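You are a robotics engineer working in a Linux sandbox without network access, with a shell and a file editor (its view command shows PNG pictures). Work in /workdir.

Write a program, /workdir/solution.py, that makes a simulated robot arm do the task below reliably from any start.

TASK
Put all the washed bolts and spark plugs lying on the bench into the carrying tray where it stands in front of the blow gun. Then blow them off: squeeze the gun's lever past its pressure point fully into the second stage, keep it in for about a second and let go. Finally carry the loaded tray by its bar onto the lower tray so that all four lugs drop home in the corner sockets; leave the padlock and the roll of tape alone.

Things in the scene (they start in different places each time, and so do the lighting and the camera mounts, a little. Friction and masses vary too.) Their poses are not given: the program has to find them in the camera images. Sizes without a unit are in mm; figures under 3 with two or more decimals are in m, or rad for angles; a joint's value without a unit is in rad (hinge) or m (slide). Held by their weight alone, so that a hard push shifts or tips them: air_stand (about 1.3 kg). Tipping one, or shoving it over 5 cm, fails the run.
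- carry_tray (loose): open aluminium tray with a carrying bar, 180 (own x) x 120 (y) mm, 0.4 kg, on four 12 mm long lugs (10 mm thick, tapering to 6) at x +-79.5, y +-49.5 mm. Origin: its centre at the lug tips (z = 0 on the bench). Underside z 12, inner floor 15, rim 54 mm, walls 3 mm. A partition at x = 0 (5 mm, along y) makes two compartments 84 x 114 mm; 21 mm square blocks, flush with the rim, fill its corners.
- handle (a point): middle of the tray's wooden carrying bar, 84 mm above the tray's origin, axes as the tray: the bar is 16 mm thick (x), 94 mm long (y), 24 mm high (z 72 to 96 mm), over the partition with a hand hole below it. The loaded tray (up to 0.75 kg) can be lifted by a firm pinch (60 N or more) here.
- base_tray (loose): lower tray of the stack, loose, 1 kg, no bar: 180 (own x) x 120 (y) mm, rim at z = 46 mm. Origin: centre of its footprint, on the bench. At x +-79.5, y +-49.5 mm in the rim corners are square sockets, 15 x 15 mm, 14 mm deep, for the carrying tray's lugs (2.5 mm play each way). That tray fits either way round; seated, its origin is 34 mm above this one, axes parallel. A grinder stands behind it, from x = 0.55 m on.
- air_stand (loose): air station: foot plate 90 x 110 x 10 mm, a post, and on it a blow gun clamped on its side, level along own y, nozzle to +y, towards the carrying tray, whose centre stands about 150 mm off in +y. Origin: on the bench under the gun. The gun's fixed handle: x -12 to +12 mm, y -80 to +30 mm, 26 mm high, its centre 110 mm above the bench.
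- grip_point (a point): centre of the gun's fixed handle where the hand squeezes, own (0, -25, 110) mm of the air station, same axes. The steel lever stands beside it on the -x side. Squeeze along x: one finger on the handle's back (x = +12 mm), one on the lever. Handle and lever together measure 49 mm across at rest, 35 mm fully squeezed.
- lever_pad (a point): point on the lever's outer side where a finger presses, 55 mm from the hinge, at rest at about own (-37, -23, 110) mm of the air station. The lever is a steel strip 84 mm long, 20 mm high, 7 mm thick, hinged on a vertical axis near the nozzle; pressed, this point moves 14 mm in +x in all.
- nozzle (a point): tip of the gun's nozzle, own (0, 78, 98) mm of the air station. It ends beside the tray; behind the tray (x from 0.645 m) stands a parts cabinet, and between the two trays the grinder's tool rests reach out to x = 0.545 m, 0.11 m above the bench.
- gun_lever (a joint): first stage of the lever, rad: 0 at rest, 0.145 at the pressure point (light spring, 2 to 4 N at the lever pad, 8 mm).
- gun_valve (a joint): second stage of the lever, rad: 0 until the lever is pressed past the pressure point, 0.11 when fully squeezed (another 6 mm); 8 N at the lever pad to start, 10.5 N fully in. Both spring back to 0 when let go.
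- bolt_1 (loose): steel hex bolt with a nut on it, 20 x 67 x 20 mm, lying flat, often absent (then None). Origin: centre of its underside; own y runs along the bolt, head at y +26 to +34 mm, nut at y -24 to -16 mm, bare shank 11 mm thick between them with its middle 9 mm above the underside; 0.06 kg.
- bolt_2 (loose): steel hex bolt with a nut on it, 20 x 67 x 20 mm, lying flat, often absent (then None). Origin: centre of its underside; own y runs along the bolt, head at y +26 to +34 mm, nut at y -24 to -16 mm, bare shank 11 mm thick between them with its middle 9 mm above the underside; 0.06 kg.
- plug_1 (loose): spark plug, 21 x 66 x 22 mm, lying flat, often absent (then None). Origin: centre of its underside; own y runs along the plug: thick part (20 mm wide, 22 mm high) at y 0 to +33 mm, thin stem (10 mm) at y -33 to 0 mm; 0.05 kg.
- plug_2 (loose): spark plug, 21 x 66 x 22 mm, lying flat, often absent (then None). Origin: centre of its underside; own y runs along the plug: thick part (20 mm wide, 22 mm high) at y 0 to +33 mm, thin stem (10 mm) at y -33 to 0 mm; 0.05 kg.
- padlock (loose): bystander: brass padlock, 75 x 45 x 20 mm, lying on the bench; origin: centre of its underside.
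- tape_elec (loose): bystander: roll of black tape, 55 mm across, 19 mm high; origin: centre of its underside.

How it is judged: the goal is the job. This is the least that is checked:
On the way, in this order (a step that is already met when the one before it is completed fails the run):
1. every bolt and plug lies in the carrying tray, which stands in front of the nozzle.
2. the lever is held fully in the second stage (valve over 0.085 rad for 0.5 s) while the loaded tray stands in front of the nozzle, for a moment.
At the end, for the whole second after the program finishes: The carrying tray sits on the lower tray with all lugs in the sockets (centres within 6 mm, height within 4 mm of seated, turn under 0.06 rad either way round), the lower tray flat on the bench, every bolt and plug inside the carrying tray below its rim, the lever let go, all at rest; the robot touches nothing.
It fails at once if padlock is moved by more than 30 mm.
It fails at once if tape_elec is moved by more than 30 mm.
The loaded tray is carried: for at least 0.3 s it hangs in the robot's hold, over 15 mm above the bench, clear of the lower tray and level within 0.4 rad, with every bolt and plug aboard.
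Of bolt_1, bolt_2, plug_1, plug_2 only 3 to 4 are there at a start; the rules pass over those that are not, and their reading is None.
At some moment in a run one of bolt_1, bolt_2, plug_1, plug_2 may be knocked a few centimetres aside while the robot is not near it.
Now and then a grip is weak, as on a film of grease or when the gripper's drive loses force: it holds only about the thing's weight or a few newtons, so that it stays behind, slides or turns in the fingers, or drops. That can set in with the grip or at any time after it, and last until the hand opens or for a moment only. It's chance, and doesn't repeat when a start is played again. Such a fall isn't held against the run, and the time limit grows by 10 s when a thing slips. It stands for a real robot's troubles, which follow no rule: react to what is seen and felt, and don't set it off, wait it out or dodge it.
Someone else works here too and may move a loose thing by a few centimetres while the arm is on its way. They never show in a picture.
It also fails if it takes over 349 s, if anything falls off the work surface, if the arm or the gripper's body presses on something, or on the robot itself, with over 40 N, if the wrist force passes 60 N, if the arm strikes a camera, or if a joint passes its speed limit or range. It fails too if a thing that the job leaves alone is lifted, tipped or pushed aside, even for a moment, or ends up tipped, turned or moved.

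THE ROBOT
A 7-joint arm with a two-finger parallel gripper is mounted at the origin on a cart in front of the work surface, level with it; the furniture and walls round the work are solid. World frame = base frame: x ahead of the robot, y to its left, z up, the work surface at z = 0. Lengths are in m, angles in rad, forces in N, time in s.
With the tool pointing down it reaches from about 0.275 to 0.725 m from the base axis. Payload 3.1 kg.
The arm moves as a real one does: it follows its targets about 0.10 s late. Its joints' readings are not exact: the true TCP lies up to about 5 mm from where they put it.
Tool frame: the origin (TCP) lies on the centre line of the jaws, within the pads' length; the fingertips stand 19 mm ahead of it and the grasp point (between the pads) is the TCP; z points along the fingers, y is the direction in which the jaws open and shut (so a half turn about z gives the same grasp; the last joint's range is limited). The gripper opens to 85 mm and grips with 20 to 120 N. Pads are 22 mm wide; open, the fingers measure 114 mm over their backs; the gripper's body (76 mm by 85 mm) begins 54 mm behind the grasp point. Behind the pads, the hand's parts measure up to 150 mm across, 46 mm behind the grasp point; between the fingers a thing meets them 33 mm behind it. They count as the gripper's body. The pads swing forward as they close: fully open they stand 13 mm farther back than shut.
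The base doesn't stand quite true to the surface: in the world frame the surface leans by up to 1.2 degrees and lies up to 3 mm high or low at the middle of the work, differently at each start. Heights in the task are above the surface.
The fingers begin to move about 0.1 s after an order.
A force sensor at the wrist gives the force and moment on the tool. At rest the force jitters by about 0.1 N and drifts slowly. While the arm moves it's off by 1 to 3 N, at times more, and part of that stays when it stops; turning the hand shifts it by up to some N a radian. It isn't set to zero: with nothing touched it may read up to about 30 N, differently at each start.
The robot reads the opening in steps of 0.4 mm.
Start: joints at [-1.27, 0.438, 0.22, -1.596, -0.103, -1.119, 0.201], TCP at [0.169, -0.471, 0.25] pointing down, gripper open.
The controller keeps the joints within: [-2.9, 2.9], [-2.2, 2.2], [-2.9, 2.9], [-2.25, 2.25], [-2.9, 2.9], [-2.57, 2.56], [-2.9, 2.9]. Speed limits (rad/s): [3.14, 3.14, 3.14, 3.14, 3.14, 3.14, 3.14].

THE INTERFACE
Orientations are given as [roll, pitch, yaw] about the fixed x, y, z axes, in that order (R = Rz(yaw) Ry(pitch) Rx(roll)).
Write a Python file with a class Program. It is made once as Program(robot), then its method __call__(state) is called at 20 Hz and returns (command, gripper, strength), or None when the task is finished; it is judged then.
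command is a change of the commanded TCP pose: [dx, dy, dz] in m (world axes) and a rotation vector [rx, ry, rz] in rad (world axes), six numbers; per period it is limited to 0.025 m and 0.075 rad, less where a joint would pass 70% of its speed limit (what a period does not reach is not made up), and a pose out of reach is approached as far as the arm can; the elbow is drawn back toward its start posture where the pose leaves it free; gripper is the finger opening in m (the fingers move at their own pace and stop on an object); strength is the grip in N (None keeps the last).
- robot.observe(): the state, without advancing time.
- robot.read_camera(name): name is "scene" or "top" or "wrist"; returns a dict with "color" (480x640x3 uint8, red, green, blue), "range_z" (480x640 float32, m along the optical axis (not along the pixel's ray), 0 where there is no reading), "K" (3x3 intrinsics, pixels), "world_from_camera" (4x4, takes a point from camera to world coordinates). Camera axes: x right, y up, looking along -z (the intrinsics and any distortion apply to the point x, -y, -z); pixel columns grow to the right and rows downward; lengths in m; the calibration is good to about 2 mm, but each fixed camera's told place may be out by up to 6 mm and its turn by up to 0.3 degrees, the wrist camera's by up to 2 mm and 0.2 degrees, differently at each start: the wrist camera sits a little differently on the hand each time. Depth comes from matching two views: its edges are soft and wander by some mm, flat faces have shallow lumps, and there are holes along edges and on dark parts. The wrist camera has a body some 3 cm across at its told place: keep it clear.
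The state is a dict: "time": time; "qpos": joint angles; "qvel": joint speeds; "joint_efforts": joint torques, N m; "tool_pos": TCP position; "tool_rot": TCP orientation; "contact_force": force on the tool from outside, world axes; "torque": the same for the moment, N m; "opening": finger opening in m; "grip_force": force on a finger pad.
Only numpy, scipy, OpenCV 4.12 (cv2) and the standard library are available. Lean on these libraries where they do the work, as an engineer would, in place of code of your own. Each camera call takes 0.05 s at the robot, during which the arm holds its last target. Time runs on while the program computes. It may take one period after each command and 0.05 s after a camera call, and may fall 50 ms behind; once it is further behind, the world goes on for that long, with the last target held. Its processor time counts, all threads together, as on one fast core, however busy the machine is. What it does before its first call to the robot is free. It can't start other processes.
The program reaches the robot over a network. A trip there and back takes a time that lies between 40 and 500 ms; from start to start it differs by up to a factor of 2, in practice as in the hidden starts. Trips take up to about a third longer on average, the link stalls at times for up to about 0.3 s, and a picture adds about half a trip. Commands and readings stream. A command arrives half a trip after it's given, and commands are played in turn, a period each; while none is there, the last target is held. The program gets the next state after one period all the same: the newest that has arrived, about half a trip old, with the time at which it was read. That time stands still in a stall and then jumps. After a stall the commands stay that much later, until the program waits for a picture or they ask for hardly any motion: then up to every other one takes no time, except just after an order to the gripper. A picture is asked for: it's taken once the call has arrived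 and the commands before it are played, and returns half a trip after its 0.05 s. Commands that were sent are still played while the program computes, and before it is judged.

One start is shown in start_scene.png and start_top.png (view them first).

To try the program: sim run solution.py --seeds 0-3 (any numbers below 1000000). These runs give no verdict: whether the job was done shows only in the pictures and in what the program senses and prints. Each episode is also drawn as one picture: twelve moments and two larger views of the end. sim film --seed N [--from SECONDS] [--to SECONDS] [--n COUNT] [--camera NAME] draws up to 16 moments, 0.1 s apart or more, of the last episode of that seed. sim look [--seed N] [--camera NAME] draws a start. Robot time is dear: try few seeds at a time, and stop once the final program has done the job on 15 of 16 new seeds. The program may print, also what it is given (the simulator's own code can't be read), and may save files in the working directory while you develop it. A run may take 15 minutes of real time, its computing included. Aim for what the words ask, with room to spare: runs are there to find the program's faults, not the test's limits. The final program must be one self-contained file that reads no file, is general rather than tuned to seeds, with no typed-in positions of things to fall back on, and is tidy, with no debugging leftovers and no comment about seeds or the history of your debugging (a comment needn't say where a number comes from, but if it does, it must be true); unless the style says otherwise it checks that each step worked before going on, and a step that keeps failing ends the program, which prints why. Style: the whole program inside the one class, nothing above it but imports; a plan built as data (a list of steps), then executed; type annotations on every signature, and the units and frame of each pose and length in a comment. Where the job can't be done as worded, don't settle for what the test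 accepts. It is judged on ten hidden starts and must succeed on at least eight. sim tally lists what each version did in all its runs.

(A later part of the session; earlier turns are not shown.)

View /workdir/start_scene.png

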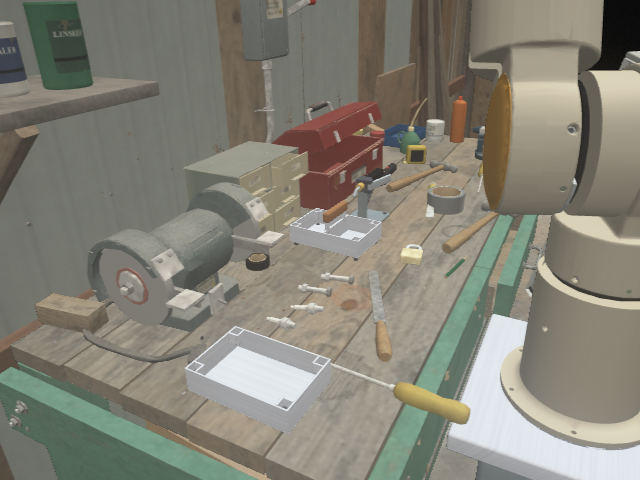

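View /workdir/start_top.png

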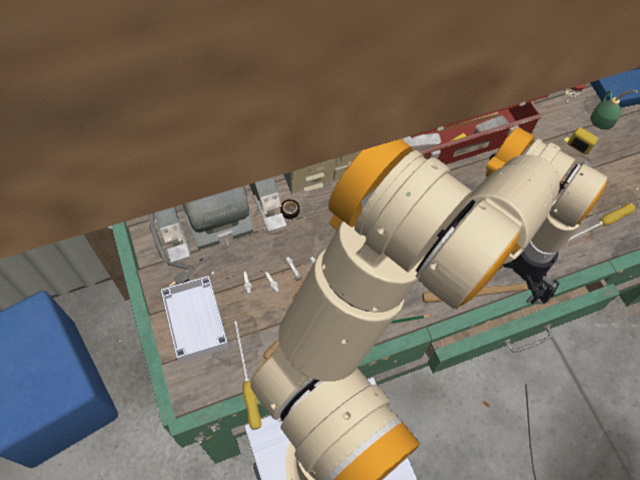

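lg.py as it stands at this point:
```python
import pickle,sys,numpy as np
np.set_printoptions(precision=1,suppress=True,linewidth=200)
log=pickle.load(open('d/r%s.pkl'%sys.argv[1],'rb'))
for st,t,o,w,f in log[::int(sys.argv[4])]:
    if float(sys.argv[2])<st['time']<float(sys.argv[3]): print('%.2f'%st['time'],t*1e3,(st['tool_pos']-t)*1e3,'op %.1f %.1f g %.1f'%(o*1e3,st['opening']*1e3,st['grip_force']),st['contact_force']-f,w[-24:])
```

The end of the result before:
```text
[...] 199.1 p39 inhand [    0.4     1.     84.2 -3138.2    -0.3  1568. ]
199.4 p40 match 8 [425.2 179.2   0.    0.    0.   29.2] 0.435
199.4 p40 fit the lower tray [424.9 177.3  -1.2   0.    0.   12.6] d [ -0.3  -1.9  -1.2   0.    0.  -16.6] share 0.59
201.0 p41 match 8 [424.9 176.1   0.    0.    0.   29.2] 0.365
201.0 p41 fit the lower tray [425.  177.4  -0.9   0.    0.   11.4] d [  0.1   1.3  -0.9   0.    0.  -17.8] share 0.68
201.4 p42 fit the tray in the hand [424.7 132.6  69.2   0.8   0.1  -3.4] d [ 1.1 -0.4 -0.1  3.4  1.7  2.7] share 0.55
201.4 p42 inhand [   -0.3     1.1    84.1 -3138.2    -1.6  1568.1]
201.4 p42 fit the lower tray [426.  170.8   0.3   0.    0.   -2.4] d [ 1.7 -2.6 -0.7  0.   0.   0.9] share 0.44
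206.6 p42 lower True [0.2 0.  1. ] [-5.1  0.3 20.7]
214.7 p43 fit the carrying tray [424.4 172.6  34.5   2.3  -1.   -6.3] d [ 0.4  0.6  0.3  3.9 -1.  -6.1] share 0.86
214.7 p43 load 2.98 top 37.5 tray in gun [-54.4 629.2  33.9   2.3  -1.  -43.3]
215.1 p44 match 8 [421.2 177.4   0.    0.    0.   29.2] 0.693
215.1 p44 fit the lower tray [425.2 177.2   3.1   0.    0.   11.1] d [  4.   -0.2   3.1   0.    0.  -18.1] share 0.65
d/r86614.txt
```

```bash
cd /workdir; grep -E 'parts|load|grip|choose' d/r86614.txt | cut -c1-170| head -60;  grep -E 'parts|load|grip|choose' d/r28256.txt | cut -c1-170| head -36; python3 lg.py 86614 71 77 4; python3 lg.py 28256 72 78 4;  python3 lg.py 28256 171 177 3; tail -8 d/r28256.txt
```

View /workdir/pics/film_7_2.png

```text
8.3 p5 parts [('P', [488, -74, 1665]), ('P', [475, 48, 1665]), ('B', [461, -134, 1436]), ('B', [461, -16, 1610])] [0.253, 0.311, 0.222, 0.266, 0.236, 0.287, 0.347, 0.066,
16.0 p8 load 0.00 top 24.5 tray in gun [ 16.2 149.1   0.6  -4.8   2.7 -99.4]
16.0 p8 choose 0.0005 cost -1.8 gap 51.2 cpu 0.00 [ 457.2 -133.7   22.8 3141.6 -120.  -134.5]
19.6 p9 parts [('P', [489, -78, 1665]), ('B', [476, -29, 1610]), ('B', [461, -137, 1436])] [0.361, 0.064, 0.077, 0.278, 0.044, 0.262, 0.266, 0.208]
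19.6 p9 choose 0.0005 cost -1.8 gap 12.0 cpu 0.00 [ 457.8 -137.4   22.8 3141.6 -120.  -134.5]
25.5 p9 grip 8.8 49 [-1.   0.1  2.8]
26.1 p9 choose -0.001 cost 0.3 gap 5.6 cpu 0.00 [ 487.8 -272.2   39.9 3141.6 -120.  -161. ]
28.7 p10 choose -0.001 cost 0.3 gap 5.6 cpu 0.00 [ 487.2 -275.2   39.6 3141.6 -120.  -161.6]
40.8 p11 load 0.98 top 35.2 tray in gun [  16.3  149.3    0.6   -2.8    2.7 -100. ]
40.8 p11 choose 0.0005 cost -1.6 gap 7.5 cpu 0.00 [ 479.   -75.8   22.5 3141.6 -120.    94.5]
44.5 p12 parts [('P', [490, -78, 1665]), ('P', [475, 42, 1665]), ('B', [477, -28, 1610])] [0.384, 0.064, 0.359, 0.074, 0.046, 0.272, 0.277, 0.219]
44.5 p12 choose 0.0005 cost -1.6 gap 6.7 cpu 0.00 [ 480.2  -79.5   22.5 3141.6 -120.    94.5]
50.3 p12 grip 18.3 49 [-1.   0.2  4.7]
50.9 p12 choose -0.001 cost 0.6 gap 3.8 cpu 0.00 [ 477.6 -315.    39.7 3141.6 -120.  -161.5]
54.0 p13 choose -0.001 cost 0.6 gap 3.9 cpu 0.00 [ 477.  -318.1   39.6 3141.6 -120.  -163.2]
65.8 p14 load 1.93 top 37.9 tray in gun [  16.1  149.3    0.5   -2.8    3.  -101.1]
65.8 p14 choose 0.0005 cost -1.7 gap 17.9 cpu 0.00 [ 457.   -16.6   22.8 3141.6 -120.    40. ]
69.2 p15 parts [('B', [476, -28, 1610]), ('P', [452, 115, 1570])] [0.044, 0.262, 0.346, 0.121, 0.301, 0.246]
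69.2 p15 choose 0.0005 cost -1.7 gap 12.6 cpu 0.00 [ 472.4  -28.5   22.8 3141.6 -120.    40. ]
70.6 p16 parts [('B', [476, -28, 1610])] [0.039, 0.259, 0.293, 0.21]
70.6 p16 choose 0.0005 cost -1.7 gap 12.4 cpu 0.00 [ 472.9  -29.1   22.8 3141.6 -120.    40. ]
76.1 p16 grip 9.1 42 [-0.3 -0.2  2.1]
84.4 p17 load 1.96 top 37.7 tray in gun [  16.1  149.1    0.6   -4.9    2.9 -100.8]
84.4 p17 choose 0.0005 cost -1.6 gap 44.8 cpu 0.00 [ 465.5   47.5   22.5 3141.6 -120.    94.5]
87.8 p18 parts [('B', [474, -30, 1610])] [0.045, 0.285, 0.402, 0.337, 0.498, 0.536]
87.8 p18 choose 0.0005 cost -1.7 gap 14.5 cpu 0.00 [ 470.4  -30.3   22.8 3141.6 -120.    40. ]
89.4 p19 parts [('B', [474, -30, 1610])] [0.047, 0.281, 0.308, 0.208]
89.4 p19 choose 0.0005 cost -1.7 gap 14.4 cpu 0.00 [ 470.8  -31.1   22.8 3141.6 -120.    40. ]
94.9 p19 grip 8.8 49 [-1.7  0.4  6.4]
95.5 p19 choose -0.001 cost 3.5 gap 4.8 cpu 0.16 [  574.3  -329.7    44.   3141.6  -120.  -3004. ]
102.0 p20 choose -0.001 cost 3.5 gap 4.8 cpu 0.16 [  578.2  -329.8    44.   3141.6  -120.  -3004.8]
113.6 p21 load 2.96 top 37.3 tray in gun [  15.5  149.2    0.6   -3.6    1.5 -104. ]
120.5 p25 parts [] [0.255, 0.262, 0.22, 0.258, 0.365, 0.265, 0.27, 0.265, 0.326, 0.415]
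126.2 p26 load 2.99 top 37.3 tray in gun [  15.5  149.2    0.5   -4.3    2.7 -101. ]
133.4 p30 parts [] [0.258, 0.291, 0.224, 0.249, 0.365, 0.258, 0.272, 0.256, 0.342, 0.393]
139.2 p31 load 3.04 top 38.0 tray in gun [  15.5  149.1    0.5   -4.5    2.5 -103. ]
146.2 p35 parts [] [0.258, 0.328, 0.21, 0.256, 0.352, 0.263, 0.28, 0.25, 0.348, 0.416]
152.0 p36 load 3.04 top 37.6 tray in gun [  15.5  149.1    0.5   -3.2    3.3 -103.5]
159.0 p40 parts [] [0.254, 0.281, 0.219, 0.259, 0.268, 0.259, 0.351, 0.385]
164.9 p41 load 3.01 top 37.6 tray in gun [  15.5  149.2    0.5   -2.6    3.1 -102.6]
172.0 p45 parts [] [0.246, 0.297, 0.267, 0.374, 0.217, 0.258, 0.347, 0.267, 0.276, 0.254, 0.337, 0.404]
178.0 p46 load 3.05 top 37.6 tray in gun [  15.5  149.1    0.5   -3.9    2.6 -103.2]
185.2 p50 parts [] [0.253, 0.307, 0.235, 0.259, 0.375, 0.275, 0.268, 0.261, 0.354, 0.417]
11.3 p5 parts [('B', [477, 63, 1745]), ('P', [461, -136, 1665]), ('P', [453, -13, 1490])] [0.23, 0.289, 0.251, 0.33, 0.312, 0.228, 0.218, 0.258, 0.028, 0.236, 0.352, 0.04
18.6 p8 load 0.01 top 25.3 tray in gun [  2.9 146.7   0.6  -0.8   2.3 -55.2]
18.6 p8 choose 0.0005 cost -1.6 gap 41.6 cpu 0.00 [ 451.8 -137.7   22.5 3141.6 -120.    94.5]
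22.6 p9 parts [('P', [462, -138, 1665]), ('P', [453, -15, 1490])] [0.519, 0.268, 0.378, 0.051, 0.365, 0.062, 0.569, 0.254, 0.498, 0.408, 0.28, 0.229]
22.6 p9 choose 0.0005 cost -1.6 gap 38.2 cpu 0.00 [ 452.9 -139.7   22.5 3141.6 -120.    94.5]
28.4 p9 grip 18.3 49 [-1.8  0.5  5.6]
29.0 p9 choose -0.001 cost 0.6 gap 4.6 cpu 0.00 [ 453.8 -282.5   39.3 3141.6 -120.   -46.8]
31.5 p10 choose -0.001 cost 0.6 gap 4.5 cpu 0.00 [ 454.1 -283.6   39.2 3141.6 -120.   -46.8]
43.1 p11 load 0.94 top 37.4 tray in gun [  2.8 148.    0.5  -0.9   1.5 -66.1]
43.1 p11 choose 0.0005 cost -1.8 gap 21.8 cpu 0.00 [ 444.   -12.5   22.5 3141.6 -120.   -80. ]
45.9 p12 parts [('B', [478, 61, 1745]), ('P', [453, -14, 1490])] [0.061, 0.271, 0.39, 0.058, 0.36, 0.29]
45.9 p12 choose 0.0005 cost -1.8 gap 22.3 cpu 0.00 [ 443.2  -13.5   22.5 3141.6 -120.   -80. ]
51.7 p12 grip 18.3 49 [-1.7  0.5  5.6]
52.3 p12 choose -0.001 cost 1.6 gap 2.5 cpu 0.05 [  559.   -285.4    39.2  3141.6  -120.  -3049.3]
58.0 p13 choose -0.001 cost 1.6 gap 2.5 cpu 0.04 [  560.7  -284.4    39.2  3141.6  -120.  -3049.3]
67.9 p14 load 1.87 top 37.6 tray in gun [  2.7 147.9   0.5  -1.2   1.8 -66.3]
67.9 p14 choose 0.0005 cost -1.5 gap 33.7 cpu 0.00 [ 473.3   63.3   22.8 3141.6 -120.   174.5]
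72.2 p15 parts [('B', [477, 63, 1745])] [0.037, 0.251]
72.2 p15 choose 0.0005 cost -0.5 gap 2.9 cpu 0.00 [ 473.8   62.5   22.8 3141.6 -120.   174.5]
77.4 p15 grip 8.8 50 [-0.9 -0.3  3.1]
86.4 p16 load 1.88 top 37.5 tray in gun [  2.8 148.1   0.6  -0.5   1.5 -67.1]
93.6 p20 parts [('B', [474, 62, 1745])] [0.246, 0.293, 0.243, 0.255, 0.024, 0.251, 0.292, 0.316, 0.383, 0.263, 0.271, 0.259, 0.335, 0.419]
93.6 p20 choose 0.0005 cost -1.5 gap 37.9 cpu 0.00 [ 470.2   62.    22.8 3141.6 -120.   174.5]
98.8 p21 parts [('B', [474, 61, 1745])] [0.035, 0.26]
98.8 p21 choose 0.0005 cost -0.5 gap 5.0 cpu 0.00 [ 470.3   60.4   22.8 3141.6 -120.   174.5]
104.0 p21 grip 8.8 50 [-0.9 -0.   3.3]
104.6 p21 choose -0.001 cost 2.6 gap 5.5 cpu 0.08 [  550.4  -329.8    43.7  3141.6  -120.  -3050.3]
111.2 p22 choose -0.001 cost 2.6 gap 5.5 cpu 0.08 [  552.3  -329.1    43.6  3141.6  -120.  -3048.2]
121.7 p23 load 2.89 top 37.5 tray in gun [  2.6 147.9   0.6  -1.3   1.1 -67.4]
128.8 p27 parts [] [0.24, 0.275, 0.24, 0.253, 0.398, 0.253, 0.271, 0.261, 0.311, 0.413]
150.5 p29 load 2.87 top 37.9 tray in gun [  7.  148.2  -0.1  -2.1   2.5 -96.7]
162.3 p30 grip 14.7 98 [-0.  -0.1 -0.2]
164.8 p32 choose -0.014 cost 1.0 gap 10.8 cpu 0.01 [ 478.3 -265.7  152.6 3143.5    2.5 1514.3]
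183.2 p35 load 2.96 top 37.6 tray in gun [-54.8 629.8  33.9   3.6  -1.9 -41.4]
186.2 p37 load 2.94 top 37.3 tray in gun [-54.8 629.8  33.9   2.8  -0.9 -41.1]
197.8 p38 grip 14.7 98 [-2.  -0.9  3.5]
71.05 [454.6 -31.9 130.2] [-18.4  -0.8   0.1] op 38.0 84.9 g 0.0 [-0.  -0.3 -0.1] load_tray/pick/glide
71.25 [471.2 -31.5 130.2] [-25.5  -1.    0.2] op 38.0 63.5 g 0.0 [-0.2 -0.4  0.2] load_tray/pick/glide
71.45 [472.2 -31.4 124.2] [-7.  -0.8  5.9] op 38.0 38.3 g 0.0 [-0.3 -0.1 -0.1] oad_tray/pick/move/glide
71.65 [472.3 -31.  102.6] [-1.5 -0.3 25.7] op 38.0 37.9 g 0.0 [-0.2 -0.4  1. ] oad_tray/pick/move/glide
71.84 [472.5 -30.5  75.7] [ 1.5 -0.9 38.6] op 38.0 37.9 g 0.0 [ 0.9 -0.1  0.4] oad_tray/pick/move/glide
72.05 [472.6 -30.2  54.2] [-0.1 -0.5 31.9] op 38.0 37.9 g 0.0 [ 0.1 -0.8  0.4] oad_tray/pick/move/glide
72.25 [472.6 -30.1  48.1] [-0.4 -0.1 12.7] op 38.0 37.9 g 0.0 [ 0.5 -0.7  0.4] ad_tray/pick/move/settle
72.45 [472.6 -30.1  48.1] [-1.2 -0.6  0.1] op 38.0 37.9 g 0.0 [ 0.4 -0.1 -0. ] ad_tray/pick/move/settle
72.65 [472.6 -30.1  48.1] [-2.3 -0.5 -0.1] op 38.0 37.9 g 0.0 [ 0.1 -0.1 -0.4] ad_tray/pick/move/settle
72.85 [472.6 -30.1  48.1] [-1.3 -0.4  0.5] op 38.0 37.9 g 0.0 [ 0.1 -0.4  0. ] ad_tray/pick/move/settle
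73.04 [472.6 -30.1  48.1] [-0.5 -0.3  0.3] op 38.0 37.9 g 0.0 [0. 0. 0.] ad_tray/pick/lower/lower
73.25 [472.6 -30.   45.7] [ 0.1 -0.3  2.7] op 38.0 37.9 g 0.0 [ 0.2 -0.   0.2] ad_tray/pick/lower/lower
73.45 [472.6 -30.   43.3] [-1.1 -0.5  3.5] op 38.0 37.9 g 0.0 [ 0.1 -0.1  0.3] ad_tray/pick/lower/lower
73.65 [472.6 -29.9  41. ] [-2.2 -0.6  3.2] op 38.0 37.9 g 0.0 [ 0.1  0.  -0.3] ad_tray/pick/lower/lower
73.85 [472.6 -29.9  38.6] [-1.3 -0.5  3.4] op 38.0 37.9 g 0.0 [-0.2 -0.6  0.3] ad_tray/pick/lower/lower
74.05 [472.6 -29.8  36.2] [-1.  -0.4  3.4] op 38.0 37.9 g 0.0 [0.1 0.2 0.4] ad_tray/pick/lower/lower
74.25 [472.7 -29.8  33.8] [-0.9 -0.4  3.4] op 38.0 37.9 g 0.0 [0.3 0.5 0.2] ad_tray/pick/lower/lower
74.45 [472.7 -29.8  31.4] [-0.9 -0.4  3.5] op 38.0 37.9 g 0.0 [ 0.3 -0.   0.3] ad_tray/pick/lower/lower
74.65 [472.7 -29.7  29.1] [-0.9 -0.4  3.4] op 38.0 37.9 g 0.0 [0.2 0.4 0.2] ad_tray/pick/lower/lower
74.85 [472.7 -29.7  26.7] [-0.9 -0.4  3.5] op 38.0 37.9 g 0.0 [ 0.2  0.5 -0. ] ad_tray/pick/lower/lower
75.04 [472.7 -29.6  24.3] [-0.9 -0.4  3.6] op 38.0 37.9 g 0.0 [ 0.1 -0.1  0.1] ad_tray/pick/lower/lower
75.25 [472.7 -29.6  23.1] [-0.8 -0.4  2.3] op 38.0 37.9 g 0.0 [0.3 0.  0.4] ad_tray/pick/lower/lower
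75.45 [472.7 -29.6  23.1] [-1.  -0.4  0.1] op 0.0 37.9 g 0.0 [-0.1  0.  -0.3] load_tray/pick/grip/grip
75.65 [472.7 -29.6  23.1] [-0.6 -0.4  0.3] op 0.0 36.5 g 0.0 [-0.1  0.1 -0. ] load_tray/pick/grip/grip
75.85 [472.7 -29.6  23.1] [-0.2 -0.4  0.5] op 0.0 8.8 g 49.9 [-1.5  0.6  5.7] load_tray/pick/grip/grip
76.05 [472.7 -29.6  23.1] [-0.  -0.5  0.5] op 0.0 8.8 g 49.2 [-0.5 -0.2  4.1] load_tray/pick/grip/grip
76.24 [472.7 -29.7  30.9] [-0.1 -0.2 -7.6] op 0.0 10.9 g 2.1 [ 0.2 -0.2  0.3] load_tray/pick/glide
76.45 [472.6 -30.   45.3] [ -2.9   0.1 -21.8] op 0.0 10.9 g 2.0 [ 0.2  0.2 -1.2] load_tray/pick/glide
76.64 [472.6 -30.1  52.5] [ -1.6   0.  -14.4] op 0.0 3.2 g 0.0 [0.  0.1 1. ] back_off/pause
76.85 [472.6 -30.1  52.5] [-0.3 -0.  -0.3] op 0.0 0.0 g 0.0 [-0.1 -0.1  0.4] back_off/pause
72.67 [453.5  59.7 128.3] [-17.4  -2.5  -0.4] op 28.0 84.9 g 0.0 [ 0.   0.1 -0. ] load_tray/pick/glide
72.88 [469.9  62.2 128.7] [-25.1  -3.9  -0.4] op 28.0 64.6 g 0.0 [-0.6 -0.2 -0.3] load_tray/pick/glide
73.08 [471.   62.4 122.6] [-6.5  0.1  5.9] op 28.0 34.4 g 0.0 [ 0.9 -0.4  0.2] oad_tray/pick/move/glide
73.28 [471.4  62.4 101.3] [-0.9  1.8 25.9] op 28.0 28.1 g 0.0 [0.9 1.1 0.4] oad_tray/pick/move/glide
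73.47 [472.   62.4  74.7] [ 1.1 -1.2 38.7] op 28.0 28.1 g 0.0 [ 0.3 -0.4 -0.3] oad_tray/pick/move/glide
73.67 [472.5  62.5  53.3] [ 0.4 -0.2 33.8] op 28.0 28.1 g 0.0 [ 0.1 -0.2  0.7] oad_tray/pick/move/glide
73.88 [472.6  62.5  47.3] [-0.2 -0.3 13.9] op 28.0 28.1 g 0.0 [-0.1 -1.3 -0.9] ad_tray/pick/move/settle
74.07 [472.6  62.5  47.3] [-1.7 -0.9 -0.1] op 28.0 28.1 g 0.0 [-0.   0.3 -0.9] ad_tray/pick/move/settle
74.28 [472.6  62.5  47.3] [-0.6 -0.2 -0. ] op 28.0 28.1 g 0.0 [0.8 0.1 0. ] ad_tray/pick/move/settle
74.47 [472.6  62.5  46.1] [0.5 0.2 1.7] op 28.0 28.1 g 0.0 [ 0.  -0.2 -0. ] ad_tray/pick/lower/lower
74.67 [472.7  62.5  43.7] [0.8 0.3 3.6] op 28.0 28.1 g 0.0 [ 0.3 -0.2 -0.1] ad_tray/pick/lower/lower
74.87 [472.7  62.5  41.4] [-0.6 -0.2  3.5] op 28.0 28.1 g 0.0 [-0.1  0.  -0.1] ad_tray/pick/lower/lower
75.08 [472.8  62.5  39. ] [-0.6 -0.1  3.3] op 28.0 28.1 g 0.0 [ 0.1 -0.1 -0.2] ad_tray/pick/lower/lower
75.28 [472.8  62.5  36.6] [-0.3 -0.1  3.4] op 28.0 28.1 g 0.0 [ 0.3  0.1 -0.3] ad_tray/pick/lower/lower
75.47 [472.9  62.5  34.2] [-0.2  0.   3.4] op 28.0 28.1 g 0.0 [-0.  -0.3  0.1] ad_tray/pick/lower/lower
75.67 [472.9  62.5  31.8] [-0.1  0.   3.5] op 28.0 28.1 g 0.0 [ 0.1 -0.4 -0.2] ad_tray/pick/lower/lower
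75.87 [473.   62.5  29.5] [-0.1  0.   3.6] op 28.0 28.1 g 0.0 [ 0.  -0.1 -0.2] ad_tray/pick/lower/lower
76.07 [473.   62.5  27.1] [-0.1  0.   3.6] op 28.0 28.1 g 0.0 [0.3 0.2 0.2] ad_tray/pick/lower/lower
76.28 [473.1  62.5  24.7] [-0.1  0.   3.5] op 28.0 28.1 g 0.0 [ 0.3 -0.3 -0.1] ad_tray/pick/lower/lower
76.47 [473.1  62.5  22.3] [-0.1  0.   3.6] op 28.0 28.1 g 0.0 [-0.   0.1 -0.6] ad_tray/pick/lower/lower
76.67 [473.1  62.5  22.3] [-0.   0.   1.1] op 28.0 28.1 g 0.0 [ 0.   0.1 -0.2] ad_tray/pick/lower/lower
76.88 [473.1  62.5  22.3] [-0.   0.  -0.1] op 0.0 28.1 g 0.0 [-0.1 -0.  -0.3] load_tray/pick/grip/grip
77.08 [473.1  62.5  22.3] [0.5 0.2 0.2] op 0.0 14.7 g 0.0 [ 0.2 -0.1 -0.2] load_tray/pick/grip/grip
77.27 [473.1  62.5  22.3] [0.8 0.2 0.2] op 0.0 8.8 g 49.5 [-0.5 -0.4  2.6] load_tray/pick/grip/grip
77.47 [473.   62.5  27. ] [ 1.   0.4 -4.6] op 0.0 10.9 g 3.9 [ 0.3 -0.3  0.5] load_tray/pick/glide
77.67 [472.7  62.5  41. ] [ -0.    0.  -18.7] op 0.0 10.9 g 3.1 [ 0.3 -0.  -0.3] load_tray/pick/glide
77.88 [472.5  62.5  51.7] [ -1.6  -0.4 -20.2] op 0.0 9.8 g 0.5 [-0.3 -0.3  0.5] load_tray/pick/glide
171.01 [421.8 172.  135.4] [-0.3  0.7 -0.2] op 0.0 14.4 g 97.6 [ 0.1  0.3 -0. ] ay/seat_tray/move/settle
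171.15 [421.8 172.  135.4] [ 0.2 -0.3  0.2] op 0.0 14.4 g 97.6 [0. 0. 0.] ay/seat_tray/lower/lower
171.30 [421.8 172.  134.3] [ 0.6 -0.4  1.4] op 0.0 14.4 g 97.6 [-0.1  0.1  0.1] ay/seat_tray/lower/lower
171.45 [421.9 172.  133.3] [ 0.4 -0.4  2.2] op 0.0 14.4 g 97.6 [-0.   0.3  0.3] ay/seat_tray/lower/lower
171.60 [421.9 172.  132.3] [ 0.1 -0.2  3. ] op 0.0 14.4 g 97.6 [-0.4  0.   0.4] ay/seat_tray/lower/lower
171.75 [421.9 172.  131.2] [ 0.1 -0.   2.9] op 0.0 14.4 g 97.6 [-0.5  0.2 -0.1] ay/seat_tray/lower/lower
171.90 [421.9 172.  130.2] [0.1 0.  2.9] op 0.0 14.4 g 97.6 [-0.   0.3  0.1] ay/seat_tray/lower/lower
172.06 [422.  172.  129.2] [0.2 0.1 2.9] op 0.0 14.4 g 97.6 [-0.3  0.2 -0. ] ay/seat_tray/lower/lower
172.20 [422.  172.  128.1] [0.3 0.2 3. ] op 0.0 14.4 g 97.6 [-0.2  0.1  0.3] ay/seat_tray/lower/lower
172.36 [422.  172.  127.1] [0.4 0.3 3. ] op 0.0 14.4 g 97.6 [-0.1  0.7  0.1] ay/seat_tray/lower/lower
172.51 [422. 172. 126.] [0.5 0.3 3.1] op 0.0 14.4 g 97.6 [-0.1  0.4  0.1] ay/seat_tray/lower/lower
172.65 [422.  172.1 125. ] [0.6 0.4 3.2] op 0.0 14.4 g 97.6 [-0.3  0.2  0.1] ay/seat_tray/lower/lower
172.81 [422.1 172.1 124. ] [0.8 0.5 3.2] op 0.0 14.4 g 97.6 [-0.4  0.3  0.1] ay/seat_tray/lower/lower
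172.95 [422.1 172.1 122.9] [0.9 0.6 3.3] op 0.0 14.4 g 97.6 [-0.3  0.5  0. ] ay/seat_tray/lower/lower
173.10 [422.1 172.1 121.9] [0.3 0.2 3. ] op 0.0 14.4 g 97.6 [-0.4 -0.   0.1] ay/seat_tray/lower/lower
173.25 [422.1 172.1 120.9] [0.1 0.1 3. ] op 0.0 14.4 g 97.6 [-0.5  0.2  0.2] ay/seat_tray/lower/lower
173.40 [422.2 172.1 119.8] [0.  0.1 2.9] op 0.0 14.4 g 97.6 [-0.3  0.3  0.3] ay/seat_tray/lower/lower
173.56 [422.2 172.1 118.8] [-0.   0.   2.8] op 0.0 14.4 g 97.6 [-0.   0.3  0.2] ay/seat_tray/lower/lower
173.71 [422.2 172.1 117.8] [-0.1  0.   2.8] op 0.0 14.4 g 97.6 [0.1 0.2 0.4] ay/seat_tray/lower/lower
173.86 [422.2 172.1 116.7] [-0.1  0.   2.8] op 0.0 14.4 g 97.6 [0.2 0.2 0.2] ay/seat_tray/lower/lower
174.01 [422.2 172.1 116.4] [-0.1  0.   2.1] op 0.0 14.4 g 97.6 [-0.2  0.3  0.3] ay/seat_tray/lower/lower
174.16 [422.2 172.1 116.4] [0.  0.  1.2] op 0.0 14.4 g 98.4 [-0.7  0.1  5. ] ay/seat_tray/lower/lower
174.30 [422.2 172.1 117.4] [ 0.2 -0.  -0.1] op 0.0 14.4 g 100.3 [-3.9  0.5 18.1] t_tray/lower/lower/glide
174.45 [422.2 172.1 118. ] [ 0.2 -0.  -0.7] op 0.0 14.4 g 100.5 [-3.6  0.6 19. ] t_tray/lower/lower/pause
174.61 [422.2 172.1 118. ] [ 0.2 -0.  -0.7] op 0.0 14.4 g 100.5 [-2.9  0.3 18.2] t_tray/lower/lower/pause
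174.75 [422.2 172.1 118. ] [ 0.1 -0.1 -0.7] op 0.0 14.4 g 100.4 [-2.3  0.4 17.7] t_tray/lower/lower/pause
174.90 [422.2 172.1 118. ] [ 0.1 -0.  -0.7] op 0.0 14.4 g 100.4 [-1.7  0.6 16.8] t_tray/lower/lower/pause
175.06 [422.2 172.1 118. ] [ 0.1 -0.1 -0.7] op 50.0 14.4 g 100.3 [-1.3  0.6 16.1] stack_tray/let_go
175.20 [422.2 172.1 118. ] [ 0.1 -0.1 -0.6] op 50.0 14.4 g 100.1 [-0.9  0.7 15.2] stack_tray/let_go
175.36 [422.2 172.1 118. ] [-0.4 -0.2 -1. ] op 50.0 18.3 g 0.0 [-0.7 -0.5  6.5] stack_tray/let_go
175.50 [422.2 172.1 118. ] [-0.5 -0.2 -1. ] op 50.0 39.0 g 0.0 [-0.2  0.1  6.5] stack_tray/let_go
175.66 [422.2 172.1 119.2] [-0.9 -0.4 -2.3] op 50.0 49.8 g 0.0 [-0.2  0.1  5.9] stack_tray/glide
175.81 [422.  172.1 125.1] [-0.3 -0.2 -7.8] op 50.0 49.8 g 0.0 [ 0.2 -0.1  6.3] stack_tray/glide
175.96 [421.8 172.  134.2] [ -0.6  -0.5 -16.6] op 50.0 49.8 g 0.0 [-0.3  0.1  5.9] stack_tray/glide
176.10 [421.6 172.  144.7] [ -0.8  -0.9 -22.3] op 50.0 49.8 g 0.0 [-0.5  0.2  5.8] stack_tray/glide
176.25 [421.4 172.  155. ] [  0.1  -0.9 -22.1] op 50.0 49.8 g 0.0 [-0.5  0.4  6.6] stack_tray/glide
176.41 [421.2 172.  163.2] [ -0.2   1.1 -18.9] op 50.0 49.8 g 0.0 [-0.5  0.6  6.6] stack_tray/glide
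176.56 [421.1 172.  167.6] [ -0.2   1.  -13. ] op 50.0 49.8 g 0.0 [-0.3  0.   5.9] stack_tray/glide
176.71 [421.2 172.  168.1] [-0.   0.3 -5.1] op 50.0 49.8 g 0.0 [ 0.  -0.2  6.2] nspect_tray/travel/glide
176.85 [421.3 172.3 168.6] [-0.1 -0.2 -1.2] op 50.0 49.8 g 0.0 [-0.4  0.3  6.4] nspect_tray/travel/glide
296.1 p66 fit the tray in the hand [424.6 132.8  69.4   0.9  -1.4 -11. ] d [ 1.1  0.  -0.1  2.5  0.   1.4] share 0.55
296.1 p66 inhand [    0.1     1.1    84.1 -3139.1    -0.   1569.4]
296.1 p66 fit the lower tray [425.9 170.9   0.3   0.    0.   -5.6] d [ 1.8 -2.5 -0.3  0.   0.  -1.5] share 0.44
301.2 p66 lower True [0.3 0.  0.9] [-4.   0.1 18.9]
309.2 p67 fit the carrying tray [424.4 172.2  34.5   3.5  -1.8  -8.3] d [ 0.   0.8  0.3  4.2 -1.8 13.8] share 0.86
309.2 p67 load 2.91 top 57.1 tray in gun [-54.5 628.7  33.9   3.5  -1.8 -45.3]
309.6 p68 match 8 [421.3 178.2   0.    0.    0.   29.2] 0.641
309.6 p68 fit the lower tray [425.4 177.2   3.3   0.    0.   10. ] d [  4.1  -1.    3.3   0.    0.  -19.2] share 0.70
```

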